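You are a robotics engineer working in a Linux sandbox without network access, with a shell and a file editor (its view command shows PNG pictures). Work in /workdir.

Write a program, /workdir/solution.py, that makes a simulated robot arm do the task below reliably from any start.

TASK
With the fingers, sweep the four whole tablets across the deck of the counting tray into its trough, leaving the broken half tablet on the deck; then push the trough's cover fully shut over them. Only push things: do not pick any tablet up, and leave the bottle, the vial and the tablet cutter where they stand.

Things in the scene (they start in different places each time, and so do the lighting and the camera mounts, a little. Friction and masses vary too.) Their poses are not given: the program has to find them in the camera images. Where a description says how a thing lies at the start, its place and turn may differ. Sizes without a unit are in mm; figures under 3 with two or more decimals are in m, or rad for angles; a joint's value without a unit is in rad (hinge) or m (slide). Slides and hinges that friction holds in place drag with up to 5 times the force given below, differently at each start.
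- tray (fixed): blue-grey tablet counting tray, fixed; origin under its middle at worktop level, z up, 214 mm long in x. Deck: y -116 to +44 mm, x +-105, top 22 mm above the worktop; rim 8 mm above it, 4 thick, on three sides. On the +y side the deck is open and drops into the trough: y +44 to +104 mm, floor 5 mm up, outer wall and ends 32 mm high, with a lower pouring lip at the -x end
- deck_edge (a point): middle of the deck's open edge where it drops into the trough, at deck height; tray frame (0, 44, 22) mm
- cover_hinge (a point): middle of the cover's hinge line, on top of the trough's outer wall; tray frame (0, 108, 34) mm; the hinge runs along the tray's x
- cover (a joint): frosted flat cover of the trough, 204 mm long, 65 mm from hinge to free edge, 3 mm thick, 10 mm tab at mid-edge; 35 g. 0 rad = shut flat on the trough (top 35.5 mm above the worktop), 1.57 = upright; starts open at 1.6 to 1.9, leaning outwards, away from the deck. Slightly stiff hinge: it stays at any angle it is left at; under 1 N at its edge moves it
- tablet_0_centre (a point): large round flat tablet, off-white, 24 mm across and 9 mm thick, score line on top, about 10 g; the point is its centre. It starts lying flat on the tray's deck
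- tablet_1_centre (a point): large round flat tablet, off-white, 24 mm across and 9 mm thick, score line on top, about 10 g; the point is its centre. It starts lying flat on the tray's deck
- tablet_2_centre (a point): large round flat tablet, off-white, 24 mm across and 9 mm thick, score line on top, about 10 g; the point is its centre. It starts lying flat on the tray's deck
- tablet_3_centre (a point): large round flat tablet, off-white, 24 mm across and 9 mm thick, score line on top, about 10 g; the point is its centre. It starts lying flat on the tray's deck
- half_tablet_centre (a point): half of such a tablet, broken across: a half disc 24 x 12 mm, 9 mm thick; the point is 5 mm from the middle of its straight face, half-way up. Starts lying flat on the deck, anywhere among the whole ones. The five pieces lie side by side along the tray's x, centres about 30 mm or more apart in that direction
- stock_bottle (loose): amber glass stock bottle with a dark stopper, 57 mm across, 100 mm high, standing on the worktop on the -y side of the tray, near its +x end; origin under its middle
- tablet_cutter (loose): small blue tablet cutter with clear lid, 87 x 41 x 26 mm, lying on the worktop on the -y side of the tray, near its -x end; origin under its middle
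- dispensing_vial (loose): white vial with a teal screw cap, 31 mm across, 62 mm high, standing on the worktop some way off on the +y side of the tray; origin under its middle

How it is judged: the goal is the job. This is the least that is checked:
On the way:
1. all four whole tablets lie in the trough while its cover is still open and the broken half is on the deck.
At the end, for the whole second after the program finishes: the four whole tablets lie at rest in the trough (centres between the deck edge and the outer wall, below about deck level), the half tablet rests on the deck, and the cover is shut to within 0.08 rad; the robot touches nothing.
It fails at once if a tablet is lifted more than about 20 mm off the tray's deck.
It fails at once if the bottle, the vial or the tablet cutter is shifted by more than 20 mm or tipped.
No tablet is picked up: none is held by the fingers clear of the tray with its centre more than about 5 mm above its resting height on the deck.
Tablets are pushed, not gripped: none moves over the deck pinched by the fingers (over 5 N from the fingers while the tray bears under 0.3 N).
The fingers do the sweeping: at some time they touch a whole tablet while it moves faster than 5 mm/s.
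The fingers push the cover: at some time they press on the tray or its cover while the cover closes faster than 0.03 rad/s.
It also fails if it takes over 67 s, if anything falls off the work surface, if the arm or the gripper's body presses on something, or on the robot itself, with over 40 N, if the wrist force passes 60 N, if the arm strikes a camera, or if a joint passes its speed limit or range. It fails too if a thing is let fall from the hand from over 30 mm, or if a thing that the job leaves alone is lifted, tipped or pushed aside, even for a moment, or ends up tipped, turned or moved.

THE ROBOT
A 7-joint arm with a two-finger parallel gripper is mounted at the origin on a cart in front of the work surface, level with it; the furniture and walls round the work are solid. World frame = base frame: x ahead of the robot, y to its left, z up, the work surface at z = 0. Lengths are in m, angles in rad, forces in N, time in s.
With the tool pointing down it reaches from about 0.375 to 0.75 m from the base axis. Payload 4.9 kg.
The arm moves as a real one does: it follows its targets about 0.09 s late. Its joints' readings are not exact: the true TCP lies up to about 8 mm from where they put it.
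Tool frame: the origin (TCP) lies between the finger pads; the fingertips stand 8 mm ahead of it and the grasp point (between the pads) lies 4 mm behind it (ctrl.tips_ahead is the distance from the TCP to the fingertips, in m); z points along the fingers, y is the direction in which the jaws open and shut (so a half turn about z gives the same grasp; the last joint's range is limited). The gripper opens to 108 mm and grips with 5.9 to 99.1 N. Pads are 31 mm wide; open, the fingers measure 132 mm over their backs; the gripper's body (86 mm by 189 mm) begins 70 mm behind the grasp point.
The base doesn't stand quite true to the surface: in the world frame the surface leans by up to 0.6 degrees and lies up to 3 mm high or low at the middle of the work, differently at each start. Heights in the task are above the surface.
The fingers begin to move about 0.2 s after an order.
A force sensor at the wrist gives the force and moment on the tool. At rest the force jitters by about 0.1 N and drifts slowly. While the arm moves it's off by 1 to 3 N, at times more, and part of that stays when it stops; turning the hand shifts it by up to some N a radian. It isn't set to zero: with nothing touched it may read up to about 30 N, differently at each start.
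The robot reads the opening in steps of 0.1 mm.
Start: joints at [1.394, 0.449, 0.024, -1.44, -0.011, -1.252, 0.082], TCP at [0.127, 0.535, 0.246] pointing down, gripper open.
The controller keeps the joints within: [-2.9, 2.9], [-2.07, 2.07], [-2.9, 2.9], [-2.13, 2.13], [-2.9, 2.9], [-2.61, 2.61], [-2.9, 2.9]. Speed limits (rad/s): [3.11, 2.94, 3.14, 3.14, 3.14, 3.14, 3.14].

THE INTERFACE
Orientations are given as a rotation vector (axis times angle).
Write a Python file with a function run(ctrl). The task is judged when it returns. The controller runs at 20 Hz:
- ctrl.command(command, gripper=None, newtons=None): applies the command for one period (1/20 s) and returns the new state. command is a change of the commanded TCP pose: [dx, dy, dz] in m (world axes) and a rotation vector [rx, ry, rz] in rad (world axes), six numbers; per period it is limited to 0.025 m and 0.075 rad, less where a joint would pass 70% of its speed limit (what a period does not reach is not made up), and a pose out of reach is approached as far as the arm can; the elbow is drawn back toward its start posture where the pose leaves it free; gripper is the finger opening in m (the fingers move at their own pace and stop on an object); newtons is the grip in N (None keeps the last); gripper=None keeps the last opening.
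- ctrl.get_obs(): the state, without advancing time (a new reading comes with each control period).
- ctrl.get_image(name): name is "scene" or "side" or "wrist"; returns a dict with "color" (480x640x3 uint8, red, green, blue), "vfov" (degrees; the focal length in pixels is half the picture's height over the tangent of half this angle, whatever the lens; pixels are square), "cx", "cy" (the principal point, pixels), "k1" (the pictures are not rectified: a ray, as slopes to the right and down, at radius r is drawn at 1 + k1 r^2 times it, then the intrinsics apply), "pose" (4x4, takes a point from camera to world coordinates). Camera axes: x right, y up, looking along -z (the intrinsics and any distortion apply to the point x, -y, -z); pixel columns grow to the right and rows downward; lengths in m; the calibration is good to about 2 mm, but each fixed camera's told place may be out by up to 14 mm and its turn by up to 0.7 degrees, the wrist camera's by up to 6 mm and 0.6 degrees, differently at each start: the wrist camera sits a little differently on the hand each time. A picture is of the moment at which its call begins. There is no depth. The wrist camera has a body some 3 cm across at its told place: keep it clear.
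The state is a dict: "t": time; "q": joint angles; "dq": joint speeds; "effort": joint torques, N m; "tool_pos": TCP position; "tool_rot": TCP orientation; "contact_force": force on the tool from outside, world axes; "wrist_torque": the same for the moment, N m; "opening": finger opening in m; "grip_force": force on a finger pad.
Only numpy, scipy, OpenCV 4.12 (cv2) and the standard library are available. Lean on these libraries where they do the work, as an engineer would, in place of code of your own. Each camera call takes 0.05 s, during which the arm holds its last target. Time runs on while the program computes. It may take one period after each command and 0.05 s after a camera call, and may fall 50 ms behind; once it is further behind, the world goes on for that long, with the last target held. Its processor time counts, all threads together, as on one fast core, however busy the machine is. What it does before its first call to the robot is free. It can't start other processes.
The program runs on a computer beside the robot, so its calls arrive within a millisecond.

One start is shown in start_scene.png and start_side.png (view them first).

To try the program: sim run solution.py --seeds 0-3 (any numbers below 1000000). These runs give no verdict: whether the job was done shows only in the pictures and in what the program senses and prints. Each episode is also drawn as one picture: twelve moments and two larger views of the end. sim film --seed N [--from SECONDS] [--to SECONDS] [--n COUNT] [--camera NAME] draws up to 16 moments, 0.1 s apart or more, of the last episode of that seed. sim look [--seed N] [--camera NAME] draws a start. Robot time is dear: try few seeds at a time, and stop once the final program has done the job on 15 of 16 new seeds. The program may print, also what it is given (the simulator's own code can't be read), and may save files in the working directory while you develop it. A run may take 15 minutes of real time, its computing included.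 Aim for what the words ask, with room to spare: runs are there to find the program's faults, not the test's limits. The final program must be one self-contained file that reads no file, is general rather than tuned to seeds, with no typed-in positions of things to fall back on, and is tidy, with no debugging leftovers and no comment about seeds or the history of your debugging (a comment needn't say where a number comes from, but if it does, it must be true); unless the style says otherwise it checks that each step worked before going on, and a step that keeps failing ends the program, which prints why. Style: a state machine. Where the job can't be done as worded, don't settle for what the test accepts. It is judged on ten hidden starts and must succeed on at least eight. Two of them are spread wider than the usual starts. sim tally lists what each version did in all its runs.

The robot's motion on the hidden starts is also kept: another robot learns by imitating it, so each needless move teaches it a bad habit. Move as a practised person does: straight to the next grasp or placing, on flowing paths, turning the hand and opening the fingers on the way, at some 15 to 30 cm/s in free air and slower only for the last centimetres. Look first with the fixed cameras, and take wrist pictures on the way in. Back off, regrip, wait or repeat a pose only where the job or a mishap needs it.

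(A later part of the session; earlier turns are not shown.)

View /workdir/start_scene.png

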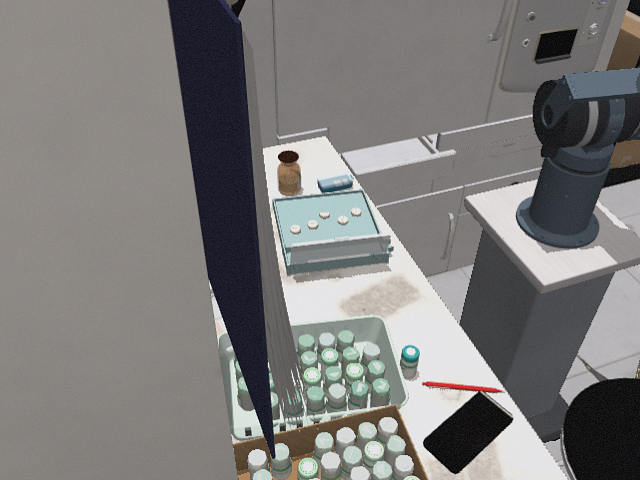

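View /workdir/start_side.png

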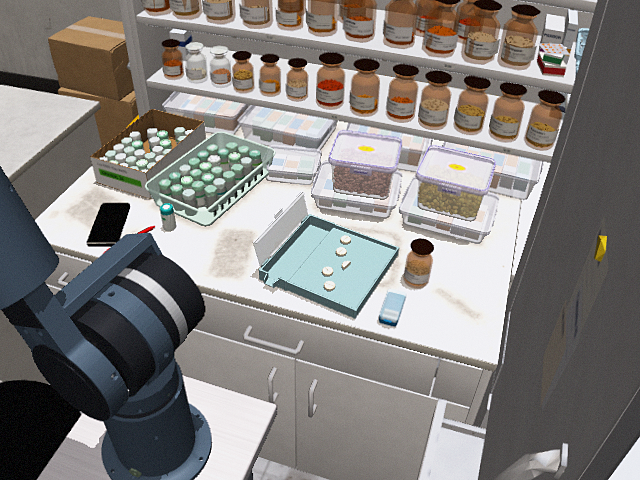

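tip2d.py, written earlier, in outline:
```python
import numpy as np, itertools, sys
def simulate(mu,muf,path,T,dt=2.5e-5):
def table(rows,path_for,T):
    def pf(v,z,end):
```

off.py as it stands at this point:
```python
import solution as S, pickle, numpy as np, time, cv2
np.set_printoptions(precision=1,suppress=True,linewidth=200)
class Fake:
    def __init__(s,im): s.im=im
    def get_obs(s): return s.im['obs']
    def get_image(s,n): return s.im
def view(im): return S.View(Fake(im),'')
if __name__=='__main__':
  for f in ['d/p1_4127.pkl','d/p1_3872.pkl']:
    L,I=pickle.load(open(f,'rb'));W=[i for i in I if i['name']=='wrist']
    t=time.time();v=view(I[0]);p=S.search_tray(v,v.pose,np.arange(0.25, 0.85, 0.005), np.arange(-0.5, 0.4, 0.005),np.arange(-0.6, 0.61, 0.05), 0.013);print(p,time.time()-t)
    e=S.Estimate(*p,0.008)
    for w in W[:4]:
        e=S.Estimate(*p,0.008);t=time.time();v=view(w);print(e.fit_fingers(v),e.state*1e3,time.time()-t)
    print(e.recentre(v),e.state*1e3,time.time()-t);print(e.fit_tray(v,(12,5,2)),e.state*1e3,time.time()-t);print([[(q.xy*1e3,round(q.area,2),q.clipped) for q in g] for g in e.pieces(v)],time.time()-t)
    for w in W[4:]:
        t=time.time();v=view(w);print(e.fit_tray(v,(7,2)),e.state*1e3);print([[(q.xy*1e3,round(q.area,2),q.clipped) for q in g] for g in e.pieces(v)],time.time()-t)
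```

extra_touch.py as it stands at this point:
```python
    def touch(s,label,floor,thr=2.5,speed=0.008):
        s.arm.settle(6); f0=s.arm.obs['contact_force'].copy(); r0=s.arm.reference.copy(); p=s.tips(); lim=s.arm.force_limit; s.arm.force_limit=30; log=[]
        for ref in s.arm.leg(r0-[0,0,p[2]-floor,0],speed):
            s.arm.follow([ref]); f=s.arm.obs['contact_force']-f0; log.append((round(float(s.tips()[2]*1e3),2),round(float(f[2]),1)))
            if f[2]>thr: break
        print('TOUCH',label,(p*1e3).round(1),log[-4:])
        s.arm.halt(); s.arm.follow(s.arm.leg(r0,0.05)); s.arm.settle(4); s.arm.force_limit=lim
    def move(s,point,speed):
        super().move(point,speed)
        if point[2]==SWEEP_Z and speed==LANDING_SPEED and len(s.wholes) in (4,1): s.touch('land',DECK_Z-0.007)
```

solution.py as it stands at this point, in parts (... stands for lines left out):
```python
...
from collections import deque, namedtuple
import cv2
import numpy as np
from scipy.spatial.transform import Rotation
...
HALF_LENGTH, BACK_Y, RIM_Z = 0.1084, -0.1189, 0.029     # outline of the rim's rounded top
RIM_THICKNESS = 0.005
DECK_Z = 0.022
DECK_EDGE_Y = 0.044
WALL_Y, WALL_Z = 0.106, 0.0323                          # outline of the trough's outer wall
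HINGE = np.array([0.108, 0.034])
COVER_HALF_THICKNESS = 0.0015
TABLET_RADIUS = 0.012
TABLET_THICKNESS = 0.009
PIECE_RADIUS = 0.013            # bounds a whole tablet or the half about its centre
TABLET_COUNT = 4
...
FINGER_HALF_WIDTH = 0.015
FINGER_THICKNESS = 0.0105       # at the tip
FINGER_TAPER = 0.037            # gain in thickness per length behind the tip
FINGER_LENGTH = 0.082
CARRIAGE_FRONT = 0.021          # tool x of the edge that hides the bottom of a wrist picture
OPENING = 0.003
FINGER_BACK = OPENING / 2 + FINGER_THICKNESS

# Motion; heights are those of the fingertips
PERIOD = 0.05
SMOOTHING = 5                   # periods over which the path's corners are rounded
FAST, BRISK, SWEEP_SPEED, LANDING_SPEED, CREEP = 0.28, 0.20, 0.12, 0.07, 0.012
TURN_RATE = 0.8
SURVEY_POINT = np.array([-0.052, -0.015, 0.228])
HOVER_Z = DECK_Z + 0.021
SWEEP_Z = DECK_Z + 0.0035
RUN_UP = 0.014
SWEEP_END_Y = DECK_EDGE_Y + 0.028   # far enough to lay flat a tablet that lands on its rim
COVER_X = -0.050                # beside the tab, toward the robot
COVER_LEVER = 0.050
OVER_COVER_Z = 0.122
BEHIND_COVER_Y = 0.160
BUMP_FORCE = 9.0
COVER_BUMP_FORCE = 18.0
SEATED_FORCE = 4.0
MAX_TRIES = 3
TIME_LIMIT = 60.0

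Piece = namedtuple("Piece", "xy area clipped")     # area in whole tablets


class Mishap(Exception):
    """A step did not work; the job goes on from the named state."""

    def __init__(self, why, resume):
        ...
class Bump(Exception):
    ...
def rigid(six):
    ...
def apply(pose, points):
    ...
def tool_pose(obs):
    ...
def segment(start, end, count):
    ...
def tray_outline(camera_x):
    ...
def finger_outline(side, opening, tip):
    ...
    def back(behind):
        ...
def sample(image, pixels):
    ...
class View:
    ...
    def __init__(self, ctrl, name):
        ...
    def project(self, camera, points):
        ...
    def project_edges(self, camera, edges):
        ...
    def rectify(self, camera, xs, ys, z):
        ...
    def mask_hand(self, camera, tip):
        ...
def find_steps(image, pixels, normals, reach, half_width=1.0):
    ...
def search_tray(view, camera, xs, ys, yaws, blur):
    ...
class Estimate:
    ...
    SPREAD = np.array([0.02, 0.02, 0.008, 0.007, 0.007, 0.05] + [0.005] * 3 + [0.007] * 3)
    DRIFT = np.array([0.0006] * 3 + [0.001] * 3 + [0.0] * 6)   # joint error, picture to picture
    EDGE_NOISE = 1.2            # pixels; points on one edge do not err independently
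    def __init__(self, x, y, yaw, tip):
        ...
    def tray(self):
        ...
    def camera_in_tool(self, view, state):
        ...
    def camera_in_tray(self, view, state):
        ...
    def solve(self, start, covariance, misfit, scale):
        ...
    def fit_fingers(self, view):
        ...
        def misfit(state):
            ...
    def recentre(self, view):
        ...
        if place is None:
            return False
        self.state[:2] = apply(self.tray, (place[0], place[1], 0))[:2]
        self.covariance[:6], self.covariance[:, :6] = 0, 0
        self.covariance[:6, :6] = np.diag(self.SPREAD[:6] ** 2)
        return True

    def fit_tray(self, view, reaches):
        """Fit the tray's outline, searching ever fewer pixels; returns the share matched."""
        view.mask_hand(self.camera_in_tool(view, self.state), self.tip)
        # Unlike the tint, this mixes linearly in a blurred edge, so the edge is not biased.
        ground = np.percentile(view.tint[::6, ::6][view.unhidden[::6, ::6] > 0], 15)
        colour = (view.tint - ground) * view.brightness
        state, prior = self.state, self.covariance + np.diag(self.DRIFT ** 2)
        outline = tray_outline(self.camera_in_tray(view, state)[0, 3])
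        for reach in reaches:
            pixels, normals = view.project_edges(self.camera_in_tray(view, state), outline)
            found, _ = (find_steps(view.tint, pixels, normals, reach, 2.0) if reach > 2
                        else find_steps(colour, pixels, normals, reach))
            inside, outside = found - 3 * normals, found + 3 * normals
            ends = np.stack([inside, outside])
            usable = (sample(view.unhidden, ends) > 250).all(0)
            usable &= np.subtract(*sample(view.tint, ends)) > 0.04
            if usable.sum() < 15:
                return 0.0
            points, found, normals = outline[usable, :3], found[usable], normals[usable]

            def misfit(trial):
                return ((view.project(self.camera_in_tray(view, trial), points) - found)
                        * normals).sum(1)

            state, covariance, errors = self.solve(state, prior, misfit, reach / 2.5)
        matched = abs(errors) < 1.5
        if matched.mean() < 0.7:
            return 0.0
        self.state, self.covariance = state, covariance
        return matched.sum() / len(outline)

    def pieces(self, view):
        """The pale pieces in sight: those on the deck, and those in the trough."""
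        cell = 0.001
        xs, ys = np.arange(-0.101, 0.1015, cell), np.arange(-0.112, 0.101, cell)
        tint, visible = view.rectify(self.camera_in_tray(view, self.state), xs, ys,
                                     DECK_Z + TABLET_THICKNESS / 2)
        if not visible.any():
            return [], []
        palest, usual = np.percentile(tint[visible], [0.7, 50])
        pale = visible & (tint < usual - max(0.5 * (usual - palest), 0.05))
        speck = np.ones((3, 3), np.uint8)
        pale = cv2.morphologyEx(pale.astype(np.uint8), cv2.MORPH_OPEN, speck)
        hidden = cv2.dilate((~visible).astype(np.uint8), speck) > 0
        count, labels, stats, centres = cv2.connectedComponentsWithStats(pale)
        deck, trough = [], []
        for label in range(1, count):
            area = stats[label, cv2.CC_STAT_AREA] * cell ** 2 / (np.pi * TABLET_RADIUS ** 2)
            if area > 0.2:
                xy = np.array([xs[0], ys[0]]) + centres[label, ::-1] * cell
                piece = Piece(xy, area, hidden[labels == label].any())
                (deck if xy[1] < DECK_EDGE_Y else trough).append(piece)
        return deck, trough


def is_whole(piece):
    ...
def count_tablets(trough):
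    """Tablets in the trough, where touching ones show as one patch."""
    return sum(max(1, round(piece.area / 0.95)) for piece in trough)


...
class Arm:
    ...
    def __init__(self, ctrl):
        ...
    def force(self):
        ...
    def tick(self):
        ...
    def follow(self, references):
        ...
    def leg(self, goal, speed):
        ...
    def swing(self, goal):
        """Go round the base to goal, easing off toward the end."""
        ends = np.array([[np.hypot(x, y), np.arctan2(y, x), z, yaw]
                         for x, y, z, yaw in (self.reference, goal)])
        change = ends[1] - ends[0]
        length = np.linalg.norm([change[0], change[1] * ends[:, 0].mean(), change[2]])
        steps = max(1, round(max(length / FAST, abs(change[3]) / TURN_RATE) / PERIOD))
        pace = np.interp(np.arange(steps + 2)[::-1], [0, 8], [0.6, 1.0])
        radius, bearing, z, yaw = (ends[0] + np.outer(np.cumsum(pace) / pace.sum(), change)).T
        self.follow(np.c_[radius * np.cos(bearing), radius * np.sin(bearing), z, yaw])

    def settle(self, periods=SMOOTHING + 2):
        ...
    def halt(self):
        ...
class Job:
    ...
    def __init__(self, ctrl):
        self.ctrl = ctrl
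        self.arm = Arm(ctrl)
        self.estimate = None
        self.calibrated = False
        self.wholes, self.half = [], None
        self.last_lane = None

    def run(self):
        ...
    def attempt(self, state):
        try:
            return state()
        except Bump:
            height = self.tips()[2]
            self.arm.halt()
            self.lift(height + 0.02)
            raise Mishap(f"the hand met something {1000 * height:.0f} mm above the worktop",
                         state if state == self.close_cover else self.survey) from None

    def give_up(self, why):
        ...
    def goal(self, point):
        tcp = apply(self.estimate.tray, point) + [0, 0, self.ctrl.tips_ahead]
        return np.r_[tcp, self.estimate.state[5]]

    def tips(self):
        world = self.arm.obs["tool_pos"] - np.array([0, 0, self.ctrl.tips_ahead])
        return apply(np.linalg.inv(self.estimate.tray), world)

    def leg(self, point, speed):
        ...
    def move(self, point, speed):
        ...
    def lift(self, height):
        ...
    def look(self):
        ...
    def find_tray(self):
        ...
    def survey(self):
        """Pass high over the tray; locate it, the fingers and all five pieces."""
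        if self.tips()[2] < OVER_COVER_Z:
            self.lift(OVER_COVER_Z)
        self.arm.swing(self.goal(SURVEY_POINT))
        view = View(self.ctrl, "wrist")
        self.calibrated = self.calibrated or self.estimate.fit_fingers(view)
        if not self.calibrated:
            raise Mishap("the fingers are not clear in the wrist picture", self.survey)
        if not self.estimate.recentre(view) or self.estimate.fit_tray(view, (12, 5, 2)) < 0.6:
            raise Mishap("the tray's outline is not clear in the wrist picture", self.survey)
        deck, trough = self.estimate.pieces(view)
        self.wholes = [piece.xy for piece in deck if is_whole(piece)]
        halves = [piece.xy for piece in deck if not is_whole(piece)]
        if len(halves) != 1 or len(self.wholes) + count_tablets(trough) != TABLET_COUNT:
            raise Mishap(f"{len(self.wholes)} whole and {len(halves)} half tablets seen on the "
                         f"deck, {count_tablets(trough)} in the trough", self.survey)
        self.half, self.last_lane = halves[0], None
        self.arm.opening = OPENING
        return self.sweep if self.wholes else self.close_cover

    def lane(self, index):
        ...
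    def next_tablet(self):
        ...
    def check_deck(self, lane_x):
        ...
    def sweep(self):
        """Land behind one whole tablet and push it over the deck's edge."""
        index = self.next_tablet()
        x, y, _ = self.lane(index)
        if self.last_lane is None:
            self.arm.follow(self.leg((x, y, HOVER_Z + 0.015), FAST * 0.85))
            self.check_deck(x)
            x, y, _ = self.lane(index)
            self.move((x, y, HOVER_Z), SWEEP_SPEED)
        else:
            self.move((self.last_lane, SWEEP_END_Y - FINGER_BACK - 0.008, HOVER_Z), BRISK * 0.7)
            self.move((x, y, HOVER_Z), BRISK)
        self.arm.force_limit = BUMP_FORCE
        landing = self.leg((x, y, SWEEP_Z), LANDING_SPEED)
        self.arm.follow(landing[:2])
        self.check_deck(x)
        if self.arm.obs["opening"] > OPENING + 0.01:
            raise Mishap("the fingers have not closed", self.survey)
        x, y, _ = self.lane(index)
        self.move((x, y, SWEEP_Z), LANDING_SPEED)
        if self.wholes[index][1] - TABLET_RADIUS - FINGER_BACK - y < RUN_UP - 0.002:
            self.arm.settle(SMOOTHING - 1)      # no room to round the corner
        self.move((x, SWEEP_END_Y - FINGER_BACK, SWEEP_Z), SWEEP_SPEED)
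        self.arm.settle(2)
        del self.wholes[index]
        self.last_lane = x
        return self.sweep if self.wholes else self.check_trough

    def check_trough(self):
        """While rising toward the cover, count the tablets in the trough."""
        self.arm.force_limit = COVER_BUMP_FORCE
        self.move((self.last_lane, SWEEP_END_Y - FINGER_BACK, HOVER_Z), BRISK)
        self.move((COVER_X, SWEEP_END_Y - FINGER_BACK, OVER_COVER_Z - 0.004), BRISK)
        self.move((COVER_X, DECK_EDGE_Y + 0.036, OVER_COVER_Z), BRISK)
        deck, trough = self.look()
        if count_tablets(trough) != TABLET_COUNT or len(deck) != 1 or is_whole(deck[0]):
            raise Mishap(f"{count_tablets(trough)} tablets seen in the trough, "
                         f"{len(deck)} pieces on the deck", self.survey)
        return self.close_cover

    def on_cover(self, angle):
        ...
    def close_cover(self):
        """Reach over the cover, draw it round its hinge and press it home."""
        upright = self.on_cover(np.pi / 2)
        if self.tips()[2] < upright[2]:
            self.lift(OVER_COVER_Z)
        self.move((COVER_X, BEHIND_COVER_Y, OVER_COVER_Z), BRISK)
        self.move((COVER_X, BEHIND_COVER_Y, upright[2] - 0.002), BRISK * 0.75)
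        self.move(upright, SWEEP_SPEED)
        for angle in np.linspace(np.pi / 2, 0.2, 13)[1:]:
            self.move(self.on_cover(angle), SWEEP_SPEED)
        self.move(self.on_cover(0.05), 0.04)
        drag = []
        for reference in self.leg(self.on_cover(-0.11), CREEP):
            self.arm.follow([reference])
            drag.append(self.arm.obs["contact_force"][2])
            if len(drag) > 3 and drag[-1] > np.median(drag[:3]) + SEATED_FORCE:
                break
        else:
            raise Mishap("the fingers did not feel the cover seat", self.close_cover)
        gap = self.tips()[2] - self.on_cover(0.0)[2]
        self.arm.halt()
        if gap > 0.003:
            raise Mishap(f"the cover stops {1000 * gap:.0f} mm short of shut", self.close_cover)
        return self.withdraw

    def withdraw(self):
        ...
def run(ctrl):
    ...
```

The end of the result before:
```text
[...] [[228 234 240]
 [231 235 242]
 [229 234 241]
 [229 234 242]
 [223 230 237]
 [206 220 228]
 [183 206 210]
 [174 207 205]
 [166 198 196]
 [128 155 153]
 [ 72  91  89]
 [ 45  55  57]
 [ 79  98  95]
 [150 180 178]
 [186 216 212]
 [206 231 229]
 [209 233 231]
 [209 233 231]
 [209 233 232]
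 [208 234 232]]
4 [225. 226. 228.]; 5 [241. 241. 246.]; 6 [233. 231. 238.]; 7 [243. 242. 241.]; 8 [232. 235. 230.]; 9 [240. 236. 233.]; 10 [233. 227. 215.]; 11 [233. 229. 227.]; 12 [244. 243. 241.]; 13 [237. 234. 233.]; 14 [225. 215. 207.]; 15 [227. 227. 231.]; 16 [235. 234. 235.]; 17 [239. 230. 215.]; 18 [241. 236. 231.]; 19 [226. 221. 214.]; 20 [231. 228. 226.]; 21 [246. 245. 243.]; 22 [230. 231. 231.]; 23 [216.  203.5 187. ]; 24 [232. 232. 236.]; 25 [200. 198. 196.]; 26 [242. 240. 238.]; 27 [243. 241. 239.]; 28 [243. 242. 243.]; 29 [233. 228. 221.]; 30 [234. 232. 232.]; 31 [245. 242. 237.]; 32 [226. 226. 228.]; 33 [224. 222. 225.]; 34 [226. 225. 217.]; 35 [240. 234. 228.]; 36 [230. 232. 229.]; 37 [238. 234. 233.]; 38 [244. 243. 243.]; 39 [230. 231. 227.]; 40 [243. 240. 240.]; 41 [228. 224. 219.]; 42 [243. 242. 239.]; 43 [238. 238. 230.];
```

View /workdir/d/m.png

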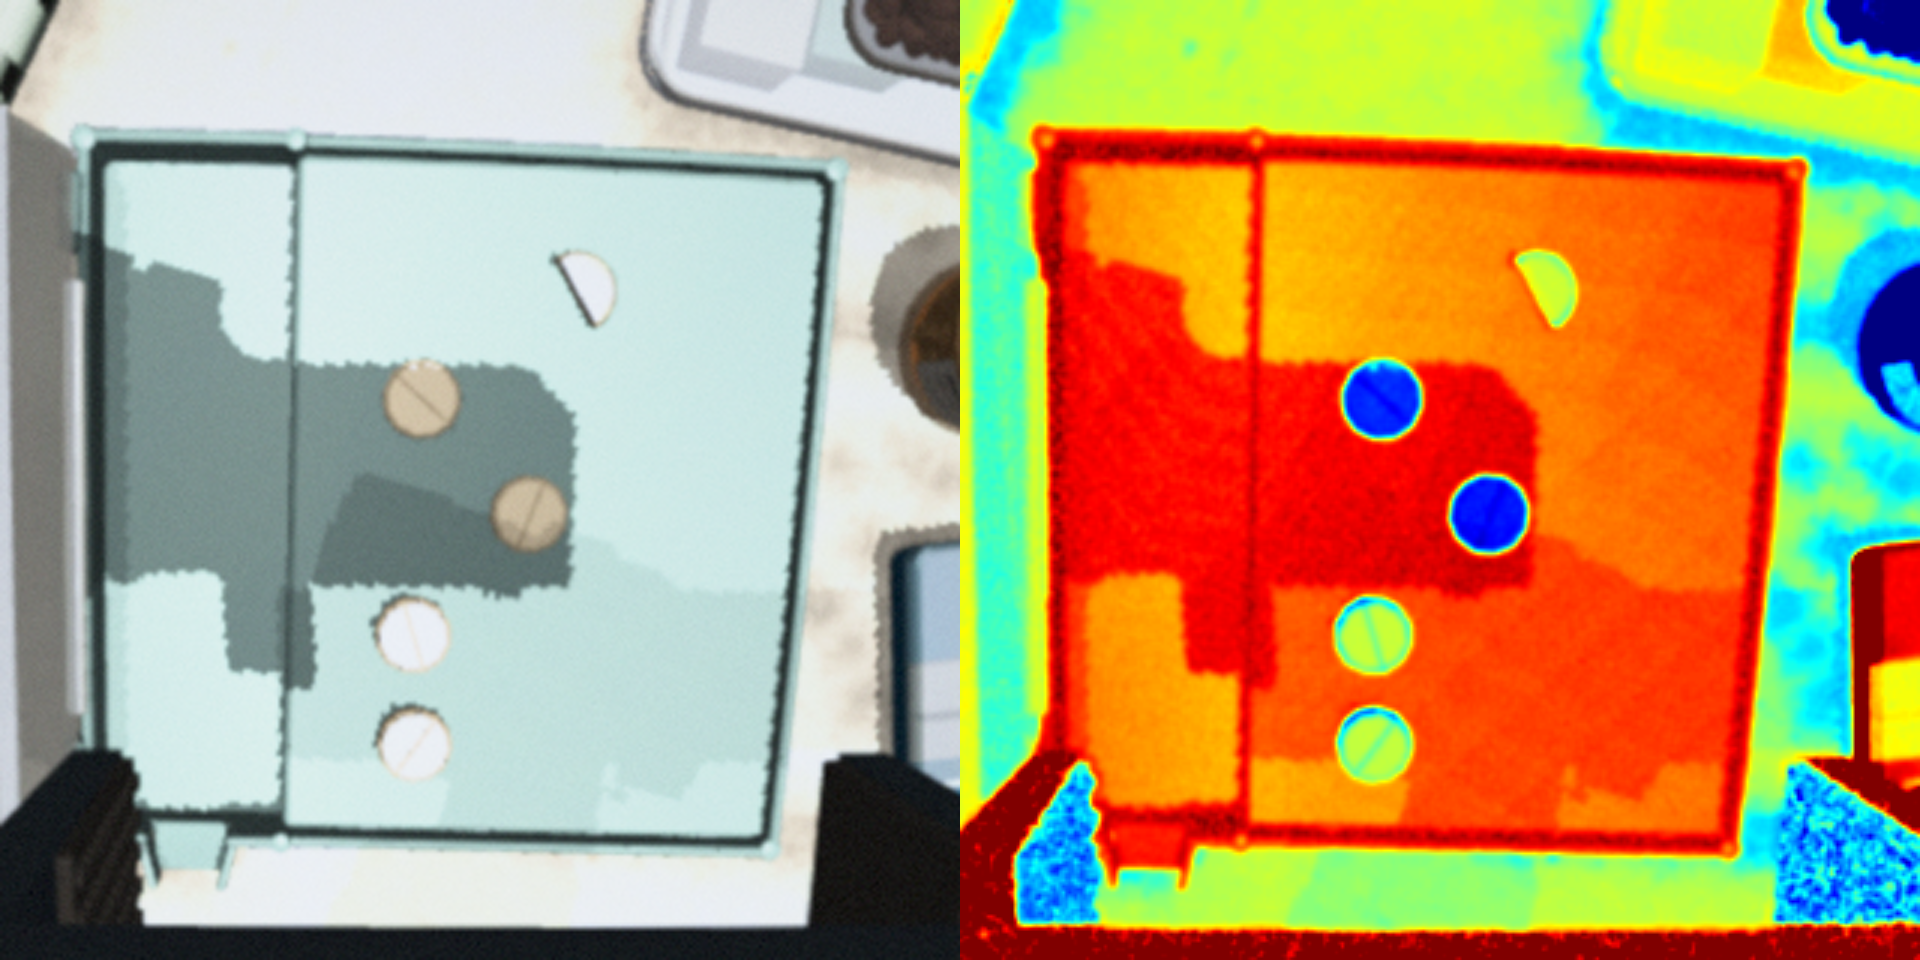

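```bash
cd /workdir; cat > tip2.py <<'E'
from tip2d import *
import tip2d
from scipy.signal import lsim
def pf(v,z,end):
    ts=np.arange(0,1.2,.001);Y=[]
    for vi,e in zip(v,end):
        y0=-.016; n=max(1,round((e/1e3-y0)/vi/.05)); ref=np.r_[[y0]*4,np.linspace(y0,e/1e3,n+1),[e/1e3]*40]
        cmd=np.convolve(ref,np.ones(5)/5,'valid'); u=np.interp(ts,np.arange(len(cmd))*.05,cmd)-y0
        _,y,_=lsim(([400],[1,30,400]),u,ts); y=y+y0; i=np.argmax(y>.022); Y.append(np.r_[y[i:],[y[-1]]*i])
    Y=np.array(Y)
    def path(t):
        i=int(t*1e3+1e-9);a=t*1e3-i
        return Y[:,i]*(1-a)+Y[:,i+1]*a+1j*z/1e3
    return path
table(list(itertools.product([.23,.3,.37],[23.5,24.5,25.5,26.5],[70,76])),pf,.6)
E
python3 tip2.py; sed -i 's/ch=.0012/ch=.0001/' tip2d.py; python3 tip2.py
```

```text
                       [(0.3, 0.3), (0.3, 1.0), (0.45, 0.6), (0.45, 1.0), (0.6, 0.6), (0.6, 1.0), (0.8, 1.0), (1.0, 1.2)]
(0.23, 23.5, 70)          0 65     |    0 66     |    0 63     |    0 65     |    0 60     |    0 64     |    0 65     |    0 64    
(0.23, 23.5, 76)          0 65     |    0 66     |    0 63     |    0 65     |    0 60     |    0 64     |    0 65     |    0 64    
(0.23, 24.5, 70)          0 64     |    0 65     |    0 61     |    0 63     |    0 57     |    0 62     |    0 61     |    0 59    
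(0.23, 24.5, 76)          0 64     |    0 65     |    0 61     |    0 63     |    0 57     |    0 62     |    0 62     |    0 59    
(0.23, 25.5, 70)          0 63     |    0 64     |    0 61     |    0 62     |    0 56     |    0 59     |    0 58     |    0 56    
(0.23, 25.5, 76)          0 63     |    0 64     |    0 61     |    0 62     |    0 56     |    0 59     |    0 58     |    0 56    
(0.23, 26.5, 70)          0 63     |    0 63     |    0 59     |    0 60     |    0 56     |    0 57     |    0 56     |   97 67 23N
(0.23, 26.5, 76)          0 62     |    0 63     |    0 58     |    0 60     |    0 56     |    0 57     |    0 56     |  111 70 23N
(0.3, 23.5, 70)           0 67     |    0 68     |    0 65     |    0 66     |    0 62     |    0 66     |    0 66     |    0 65    
(0.3, 23.5, 76)           0 70     |    0 71     |    0 67     |    0 68     |    0 65     |    0 68     |    0 68     |    0 67    
(0.3, 24.5, 70)           0 66     |    0 67     |    0 63     |    0 65     |    0 59     |    0 64     |    0 63     |    0 61    
(0.3, 24.5, 76)           0 69     |    0 70     |    0 66     |    0 67     |    0 63     |    0 66     |    0 66     |    0 63    
(0.3, 25.5, 70)           0 66     |    0 66     |    0 62     |    0 64     |    0 57     |    0 61     |    0 60     |    0 57    
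(0.3, 25.5, 76)           0 68     |    0 69     |    0 65     |    0 66     |    0 61     |    0 65     |    0 63     |    0 58    
(0.3, 26.5, 70)           0 65     |    0 65     |    0 61     |    0 62     |    0 56     |    0 59     |    0 58     |   91 67 21N
(0.3, 26.5, 76)           0 67     |    0 68     |    0 64     |    0 65     |    0 58     |    0 63     |    0 60     |   94 71 20N
(0.37, 23.5, 70)          0 69     |    0 70     |    0 67     |    0 68     |    0 64     |    0 67     |    0 68     |    0 67    
(0.37, 23.5, 76)          0 72     |    0 73     |    0 69     |    0 70     |    0 67     |    0 70     |    0 70     |    0 69    
(0.37, 24.5, 70)          0 69     |    0 69     |    0 66     |    0 67     |    0 62     |    0 66     |    0 65     |    0 62    
(0.37, 24.5, 76)          0 71     |    0 72     |    0 68     |    0 69     |    0 65     |    0 68     |    0 67     |    0 65    
(0.37, 25.5, 70)          0 68     |    0 68     |    0 64     |    0 66     |    0 59     |    0 64     |    0 62     |    0 58    
(0.37, 25.5, 76)          0 70     |    0 71     |    0 67     |    0 68     |    0 63     |    0 67     |    0 65     |    0 60    
(0.37, 26.5, 70)          0 67     |    0 68     |    0 63     |    0 65     |    0 58     |    0 62     |    0 59     |   79 68 19N
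(0.37, 26.5, 76)          0 70     |    0 70     |    0 66     |    0 67     |    0 61     |    0 66     |    0 62     |    0 56    
                       [(0.3, 0.3), (0.3, 1.0), (0.45, 0.6), (0.45, 1.0), (0.6, 0.6), (0.6, 1.0), (0.8, 1.0), (1.0, 1.2)]
(0.23, 23.5, 70)          0 65     |    0 66     |    0 64     |    0 65     |    0 61     |    0 64     |    0 64     |    0 60    
(0.23, 23.5, 76)          0 65     |    0 66     |    0 64     |    0 65     |    0 62     |    0 65     |    0 64     |    0 61    
(0.23, 24.5, 70)          0 64     |    0 65     |    0 63     |    0 64     |    0 59     |    0 62     |    0 61     |    0 58    
(0.23, 24.5, 76)          0 64     |    0 65     |    0 63     |    0 64     |    0 59     |    0 63     |    0 61     |    0 59    
(0.23, 25.5, 70)          0 64     |    0 65     |    0 61     |    0 63     |    0 70     |    0 61     |    0 59     |   74 68 27N
(0.23, 25.5, 76)          0 63     |    0 65     |    0 61     |    0 63     |    0 72     |    0 61     |    0 59     |   88 71 36N
(0.23, 26.5, 70)          0 63     |    0 64     |    0 60     |    0 61     |   78 67 21N |    0 58     |    0 57     |   96 68 35N
(0.23, 26.5, 76)          0 62     |    0 64     |    0 60     |    0 62     |   92 71 28N |    0 58     |    0 57     |  110 71 35N
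(0.3, 23.5, 70)           0 67     |    0 68     |    0 65     |    0 66     |    0 63     |    0 66     |    0 65     |    0 61    
(0.3, 23.5, 76)           0 70     |    0 71     |    0 68     |    0 69     |    0 66     |    0 68     |    0 68     |    0 63    
(0.3, 24.5, 70)           0 66     |    0 67     |    0 64     |    0 65     |    0 62     |    0 64     |    0 63     |    0 60    
(0.3, 24.5, 76)           0 69     |    0 70     |    0 67     |    0 68     |    0 65     |    0 67     |    0 66     |    0 62    
(0.3, 25.5, 70)           0 66     |    0 66     |    0 63     |    0 64     |    0 59     |    0 63     |    0 61     |   71 69 21N
(0.3, 25.5, 76)           0 68     |    0 69     |    0 66     |    0 67     |    0 63     |    0 65     |    0 64     |    0 59    
(0.3, 26.5, 70)           0 65     |    0 66     |    0 62     |    0 63     |    0 57     |    0 61     |    0 59     |   89 68 33N
(0.3, 26.5, 76)           0 67     |    0 68     |    0 64     |    0 66     |    0 61     |    0 64     |    0 62     |   95 72 34N
(0.37, 23.5, 70)          0 69     |    0 70     |    0 67     |    0 68     |    0 65     |    0 68     |    0 67     |    0 63    
(0.37, 23.5, 76)          0 72     |    0 73     |    0 69     |    0 70     |    0 68     |    0 70     |    0 70     |    0 65    
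(0.37, 24.5, 70)          0 68     |    0 69     |    0 66     |    0 67     |    0 64     |    0 66     |    0 66     |    0 61    
(0.37, 24.5, 76)          0 71     |    0 72     |    0 69     |    0 69     |    0 67     |    0 69     |    0 68     |    0 63    
(0.37, 25.5, 70)          0 68     |    0 68     |    0 65     |    0 66     |    0 62     |    0 65     |    0 63     |    0 58    
(0.37, 25.5, 76)          0 70     |    0 71     |    0 68     |    0 69     |    0 65     |    0 68     |    0 66     |    0 61    
(0.37, 26.5, 70)          0 67     |    0 68     |    0 64     |    0 65     |    0 60     |    0 64     |    0 61     |   82 69 28N
(0.37, 26.5, 76)          0 70     |    0 70     |    0 67     |    0 68     |    0 64     |    0 66     |    0 64     |   84 72 24N
```

```bash
cd /workdir; python3 - <<'E'
s=open('solution.py').read()
def rep(a,b):
    global s
    assert s.count(a)==1,a
    s=s.replace(a,b)
rep("""FAST, BRISK, SWEEP_SPEED, LANDING_SPEED, CREEP = 0.28, 0.20, 0.12, 0.07, 0.012
TURN_RATE = 0.8
""","""FAST, BRISK, GENTLE, LANDING, CREEP = 0.28, 0.22, 0.14, 0.08, 0.012
TURN_RATE = 0.9
""")
rep("""SURVEY_POINT = np.array([-0.052, -0.015, 0.228])
""","""SURVEY_POINT = np.array([-0.055, -0.015, 0.230])
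SECOND_LOOKS = np.array([[-0.066, -0.035, 0.230], [-0.066, 0.015, 0.230]])
""")
rep("""SWEEP_Z = DECK_Z + 0.0035
RUN_UP = 0.014
SWEEP_END_Y = DECK_EDGE_Y + 0.028   # far enough to lay flat a tablet that lands on its rim
COVER_X = -0.050                # beside the tab, toward the robot
""","""LANDING_Z = DECK_Z + 0.0035
RUN_UP = 0.013
# A low, brisk stroke that follows through drops a tablet flat. A slow or high one
# tips it onto its rim, where it can wedge between the finger and the trough's floor.
SWEEP_SPEED = 0.28
SWEEP_Z = DECK_Z + 0.002
SWEEP_END_Y = DECK_EDGE_Y + 0.031
COVER_X = -0.076                # from here the wrist camera sees the whole trough
""")
rep('namedtuple("Piece", "xy area clipped")     # area in whole tablets','namedtuple("Piece", "xy area length clipped")   # area, and length in x, in tablets')
rep("""    def fit_tray(self, view, reaches):""",'''    def worktop_tint(self, view):
        """The usual tint just outside the tray."""
        around = tray_outline(0.0)[:, :3] * [1.15, 1.15, 1]
        pixels = view.project(self.camera_in_tray(view, self.state), around)[None]
        visible = sample(view.unhidden, pixels) > 250
        return np.median(sample(view.tint, pixels)[visible]) if visible.any() else 0.0

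    def fit_tray(self, view, reaches):''')
rep("""        ground = np.percentile(view.tint[::6, ::6][view.unhidden[::6, ::6] > 0], 15)
        colour = (view.tint - ground) * view.brightness
""","""        colour = (view.tint - self.worktop_tint(view)) * view.brightness
""")
rep("> 0.04\n","> 0.025\n")
rep("""        palest, usual = np.percentile(tint[visible], [0.7, 50])
        pale = visible & (tint < usual - max(0.5 * (usual - palest), 0.05))
""","""        # Bright light bleaches the tray, and turns the tablets as white as the worktop.
        bleached = np.percentile(tint[visible], 15)
        pale = visible & (tint < bleached - max(0.5 * (bleached - self.worktop_tint(view)), 0.02))
""")
rep("""                piece = Piece(xy, area, hidden[labels == label].any())
""","""                length = stats[label, cv2.CC_STAT_HEIGHT] * cell / (2 * TABLET_RADIUS)
                piece = Piece(xy, area, length, hidden[labels == label].any())
""")
rep("sum(max(1, round(piece.area / 0.95)) for piece in trough)","sum(max(1, round(piece.area / 0.95), round(piece.length)) for piece in trough)")
rep('''        """Go round the base to goal, easing off toward the end."""''','''        """Go round the base to goal, with the hand turned and easing off before the end."""''')
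rep("""        radius, bearing, z, yaw = (ends[0] + np.outer(np.cumsum(pace) / pace.sum(), change)).T
""","""        progress = np.minimum(np.outer(np.cumsum(pace) / pace.sum(), [1, 1, 1, 1.15]), 1)
        radius, bearing, z, yaw = (ends[0] + progress * change).T
""")
rep("""        self.calibrated = False
""","""        self.calibrated = False
        self.surveys = 0
        self.felt_rise = 0.0        # how much higher the deck was felt than seen
""")
rep("""            height = self.tips()[2]
            self.arm.halt()
            self.lift(height + 0.02)
""","""            _, y, height = self.tips()
            self.arm.halt()
            self.lift(height + 0.02)
            if DECK_Z < height < LANDING_Z + 0.002 and y + FINGER_BACK < DECK_EDGE_Y:
                self.felt_rise += height - DECK_Z
""")
rep("+ [0, 0, self.ctrl.tips_ahead]","+ [0, 0, self.ctrl.tips_ahead + self.felt_rise]")
rep("np.array([0, 0, self.ctrl.tips_ahead])","np.array([0, 0, self.ctrl.tips_ahead + self.felt_rise])")
rep("""        self.arm.swing(self.goal(SURVEY_POINT))
""","""        if self.surveys == 0:
            self.arm.swing(self.goal(SURVEY_POINT))
        else:
            self.move(SECOND_LOOKS[self.surveys % 2], BRISK)
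            self.arm.settle(SMOOTHING)
        self.surveys += 1
""")
rep("(12, 5, 2)) < 0.6","(12, 5, 2)) < 0.45")
a=s.index("        if self.last_lane is None:\n            self.arm.follow(self.leg((x, y, HOVER_Z + 0.015)");b=s.index("        del self.wholes[index]")
s=s[:a]+"""        if self.last_lane is None:
            self.move((x, y, HOVER_Z + 0.015), BRISK)
            self.check_deck(x)
            x, y, _ = self.lane(index)
            self.move((x, y, HOVER_Z), GENTLE)
        else:
            self.move((self.last_lane, SWEEP_END_Y - FINGER_BACK - 0.008, HOVER_Z), GENTLE)
            self.move((x, y, HOVER_Z), FAST)
        self.arm.force_limit = BUMP_FORCE
        self.arm.follow(self.leg((x, y, LANDING_Z), LANDING)[:2])
        self.check_deck(x)
        if self.arm.obs["opening"] > OPENING + 0.01:
            raise Mishap("the fingers have not closed", self.survey)
        x, y, _ = self.lane(index)
        self.move((x, y, LANDING_Z), LANDING)
        stroke = self.leg((x, SWEEP_END_Y - FINGER_BACK, LANDING_Z), SWEEP_SPEED)
        stroke[:, 2] -= np.interp(np.arange(len(stroke)), [-1, 2], [0, LANDING_Z - SWEEP_Z])
        self.arm.follow(stroke)
        self.arm.settle(1)
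"""+s[b:]
rep("SWEEP_END_Y - FINGER_BACK, HOVER_Z), BRISK)","SWEEP_END_Y - FINGER_BACK, HOVER_Z), GENTLE)")
rep("self.move(upright, SWEEP_SPEED)","self.move(upright, GENTLE)")
rep("self.move(self.on_cover(angle), SWEEP_SPEED)","self.move(self.on_cover(angle), GENTLE)")
rep("BRISK * 0.75","GENTLE")
open('solution.py','w').write(s)
E
cat > replay.py <<'E'
from off import *
import sys
for f in sys.argv[1:]:
    L,I=pickle.load(open(f,'rb'));print(f)
    for w in [i for i in I if i['name']=='wrist']:
        e=S.Estimate(0,0,0,.008);e.state,e.covariance=[a.copy() for a in w['state']];v=view(w)
        if w['tag']=='survey':
            if not e.state[6:].any(): print('  fingers',e.fit_fingers(v))
            e.recentre(v);q=e.fit_tray(v,(12,5,2))
        else: q=e.fit_tray(v,(7,2))
        print(' ',w['tag'],round(q,2),e.state[:6]*1e3,[[(*(p.xy*1e3).round().tolist(),round(float(p.area),2),round(float(p.length),1)) for p in g] for g in e.pieces(v)])
E
python3 replay.py d/r_388357.pkl d/r_406738.pkl d/r_387238.pkl
sed -i 's/point\[2\]==SWEEP_Z and speed==LANDING_SPEED and len(s.wholes) in (4,1)/point[2]==LANDING_Z and len(s.wholes) in (4,1)/' extra_touch.py; . ./mk.sh; mk extra_touch.py; sim run dev.py --seeds 5
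```

```text
d/r_388357.pkl
  fingers True
  survey 0.7 [560.5 -18.2  -0.3   1.8   1.5 233.6] [[(-74.0, 2.0, 1.07, 1.0), (-39.0, 4.0, 1.06, 1.0), (-0.0, -30.0, 1.06, 1.0), (33.0, 5.0, 1.06, 1.0), (69.0, -45.0, 0.54, 0.9)], []]
  survey 1.0 [560.4 -18.1  -0.    2.7   3.1 234.3] [[(-74.0, 3.0, 1.03, 1.0), (-39.0, 5.0, 1.03, 1.0), (-0.0, -30.0, 1.04, 1.0), (33.0, 5.0, 1.04, 1.0), (70.0, -45.0, 0.41, 0.9)], []]
  survey 1.0 [560.4 -18.2  -0.    3.9   3.8 234.9] [[(-74.0, 3.0, 1.08, 1.0), (-39.0, 5.0, 1.05, 1.0), (-0.0, -30.0, 1.06, 1.0), (34.0, 5.0, 1.05, 1.0), (69.0, -45.0, 0.5, 0.9)], []]
d/r_406738.pkl
  fingers True
  survey 0.91 [ 513.8 -202.     1.9   -1.1    1.5  -44.7] [[(-75.0, -33.0, 1.17, 1.1), (-39.0, -32.0, 1.14, 1.1), (-1.0, 0.0, 1.1, 1.0), (37.0, 0.0, 1.1, 1.0), (71.0, -37.0, 0.6, 0.7)], []]
  sweep 0.57 [ 513.6 -202.1    1.5   -2.3    2.9  -44.6] [[(36.0, 1.0, 1.08, 1.0), (71.0, -37.0, 0.59, 0.7)], []]
  sweep 0.47 [ 513.7 -202.1    1.5   -2.4    2.7  -44.2] [[(36.0, 1.0, 1.1, 1.1), (71.0, -37.0, 0.61, 0.7)], []]
  survey 0.83 [ 513.6 -201.9    1.5   -2.8    3.4  -44.7] [[(-39.0, -32.0, 1.13, 1.1), (-1.0, 0.0, 1.08, 1.0), (71.0, -37.0, 0.59, 0.7)], [(38.0, 65.0, 0.6, 1.0)]]
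  survey 0.85 [ 513.7 -201.9    1.5   -2.5    2.9  -44.6] [[(-72.0, -33.0, 0.83, 0.8), (-39.0, -32.0, 1.1, 1.1), (-1.0, 0.0, 1.08, 1.0), (71.0, -37.0, 0.59, 0.7)], [(37.0, 65.0, 0.63, 1.0)]]
  sweep 0.66 [ 513.4 -202.1    1.4   -2.8    4.4  -44.2] [[(-1.0, 0.0, 1.08, 1.0), (71.0, -37.0, 0.57, 0.7)], [(38.0, 64.0, 0.67, 1.0)]]
  sweep 0.57 [ 513.4 -202.1    1.4   -3.     4.8  -44.1] [[(-1.0, 0.0, 1.11, 1.1), (71.0, -37.0, 0.56, 0.7)], [(39.0, 63.0, 0.74, 1.0)]]
  survey 0.84 [ 513.6 -201.9    1.5   -3.4    5.1  -44.9] [[(-39.0, -32.0, 1.13, 1.1), (71.0, -37.0, 0.6, 0.7)], [(1.0, 61.0, 0.63, 1.0), (38.0, 65.0, 0.58, 1.0)]]
  survey 0.85 [ 513.6 -201.9    1.5   -3.5    4.5  -45. ] [[(-73.0, -33.0, 0.88, 0.8), (-38.0, -32.0, 1.1, 1.1), (71.0, -37.0, 0.6, 0.7)], [(1.0, 61.0, 0.63, 1.0), (37.0, 65.0, 0.63, 1.0)]]
  sweep 0.71 [ 513.2 -202.     1.5   -3.7    5.5  -45. ] [[(-73.0, -31.0, 0.78, 0.9), (-38.0, -31.0, 1.05, 1.1), (71.0, -37.0, 0.57, 0.7)], [(1.0, 59.0, 0.55, 1.0), (37.0, 63.0, 0.75, 1.0)]]
  sweep 0.41 [ 513.3 -202.     1.5   -3.8    6.1  -44.9] [[(-39.0, -31.0, 1.1, 1.1), (71.0, -36.0, 0.58, 0.7)], [(1.0, 59.0, 0.61, 1.0), (37.0, 62.0, 0.82, 1.0)]]
d/r_387238.pkl
  fingers True
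  survey 0.92 [ 517.5 -141.8    1.9   -1.2    1.1 -206.3] [[(-73.0, -21.0, 0.63, 1.0), (-37.0, -3.0, 1.07, 1.0), (2.0, -8.0, 1.04, 1.0), (36.0, -33.0, 1.05, 1.0), (70.0, -40.0, 1.06, 1.0)], []]
  sweep 0.35 [ 518.4 -140.4    4.8   -2.4    7.5 -207.1] [[(11.0, -9.0, 0.34, 0.4), (70.0, -41.0, 1.01, 1.0)], []]
  sweep 0.33 [ 518.6 -140.9    4.7   -5.    12.4 -206.7] [[(70.0, -41.0, 1.04, 1.0)], []]
  sweep 0.38 [ 518.9 -141.3    2.4   -1.6   13.5 -206.9] [[(38.0, -30.0, 0.57, 0.8)], [(71.0, 57.0, 0.95, 1.0)]]
  sweep 0.52 [ 518.1 -141.6    1.7   -2.3    9.8 -205.2] [[(3.0, -6.0, 0.74, 0.9)], [(38.0, 56.0, 0.67, 1.0), (71.0, 58.0, 0.86, 1.0)]]
  sweep 0.41 [ 518.4 -141.4    1.9   -3.1    6.7 -206.5] [[(-36.0, -1.0, 0.78, 0.9)], [(3.0, 56.0, 0.66, 1.0), (36.0, 56.0, 0.64, 1.0), (69.0, 58.0, 0.86, 1.0)]]
  check_trough 0.63 [ 518.4 -141.7    2.5   -2.8    5.8 -204.8] [[(-73.0, -21.0, 0.68, 1.0)], [(-35.0, 59.0, 0.51, 1.0), (3.0, 59.0, 0.51, 1.0), (36.0, 59.0, 0.51, 1.0), (69.0, 62.0, 0.66, 1.0)]]
  survey 0.74 [ 517.6 -137.4   10.5   -5.8    4.9 -206.7] [[], []]
  survey 0.74 [ 517.6 -137.8   11.1   -6.9    5.  -207. ] [[], []]
  survey 0.74 [ 517.5 -137.9   11.6   -6.     3.4 -206.7] [[], []]
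seed 5: ran (15.45 s)
  peaks (forces smoothed over 0.04 s; joint_speed as a share of its limit): {'wrist_N': 15.51, 'joint_speed': 0.2}
  printed:
      look t=3.80 [ 17. -25.  93.] [560.3 -16.8   0.3   4.1   1.2 234.6  -4.8  -1.   -2.2   0.8   0.9  -4.1] [[(1.2, -34.6, 0.56, 1), (33.1, 4.8, 1.06, 0), (68.9, -44.3, 0.57, 0)], []]
      look t=4.05 [ 32. -32.  58.] [560.4 -16.7   0.3   4.2   0.2 235.6  -4.8  -1.   -2.2   0.8   0.9  -4.1] [[(33.1, 4.8, 1.09, 0), (68.8, -44.4, 0.57, 0)], []]
    TOUCH land [ 34.6 -31.8  26.2] [(22.94, 0.1), (22.59, 0.1), (22.28, 0.4), (21.96, 4.3)]
      look t=6.60 [  6. -45.  45.] [560.2 -16.5   0.1   4.2  -0.7 235.1  -4.8  -1.   -2.2   1.2   0.9  -3.9] [[(1.7, -23.7, 0.37, 1), (69.0, -44.8, 0.53, 0)], [(36.3, 59.8, 0.95, 0)]]
      look t=7.85 [-27. -11.  44.] [560.2 -16.7   0.1   4.2  -0.6 235.3  -4.8  -1.   -2.2   1.1   0.9  -4. ] [[(-34.3, 10.0, 0.28, 1), (69.6, -45.1, 0.48, 0)], [(2.7, 63.5, 0.88, 0), (33.8, 62.4, 0.89, 0)]]
      look t=9.00 [-64. -13.  44.] [560.2 -16.6   0.1   4.4  -0.8 235.5  -4.8  -1.   -2.2   1.1   0.9  -4. ] [[(-70.2, 8.6, 0.27, 1)], [(-36.2, 63.1, 0.9, 0), (0.2, 63.5, 0.88, 0), (31.3, 62.3, 0.89, 0)]]
    TOUCH land [-74.4 -34.   25.4] [(23.46, 0.5), (22.95, 0.6), (22.44, 0.7), (22.01, 10.1)]
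      look t=11.40 [-75.  64.  99.] [560.3 -17.    0.1   6.   -0.7 235.8  -4.8  -1.   -2.2   1.4   0.9  -3.9] [[(66.7, -45.0, 0.55, 1)], [(-67.5, 67.7, 0.67, 1), (-37.2, 68.2, 0.94, 0), (-0.2, 68.4, 0.98, 0), (31.3, 67.3, 0.98, 0)]]
    Done: four tablets in the trough, the half on the deck, the cover shut.
    /workdir/d/r_388357.pkl
seed 5 drawn, picture: /workdir/pics/film_10_5.png
1 run
```

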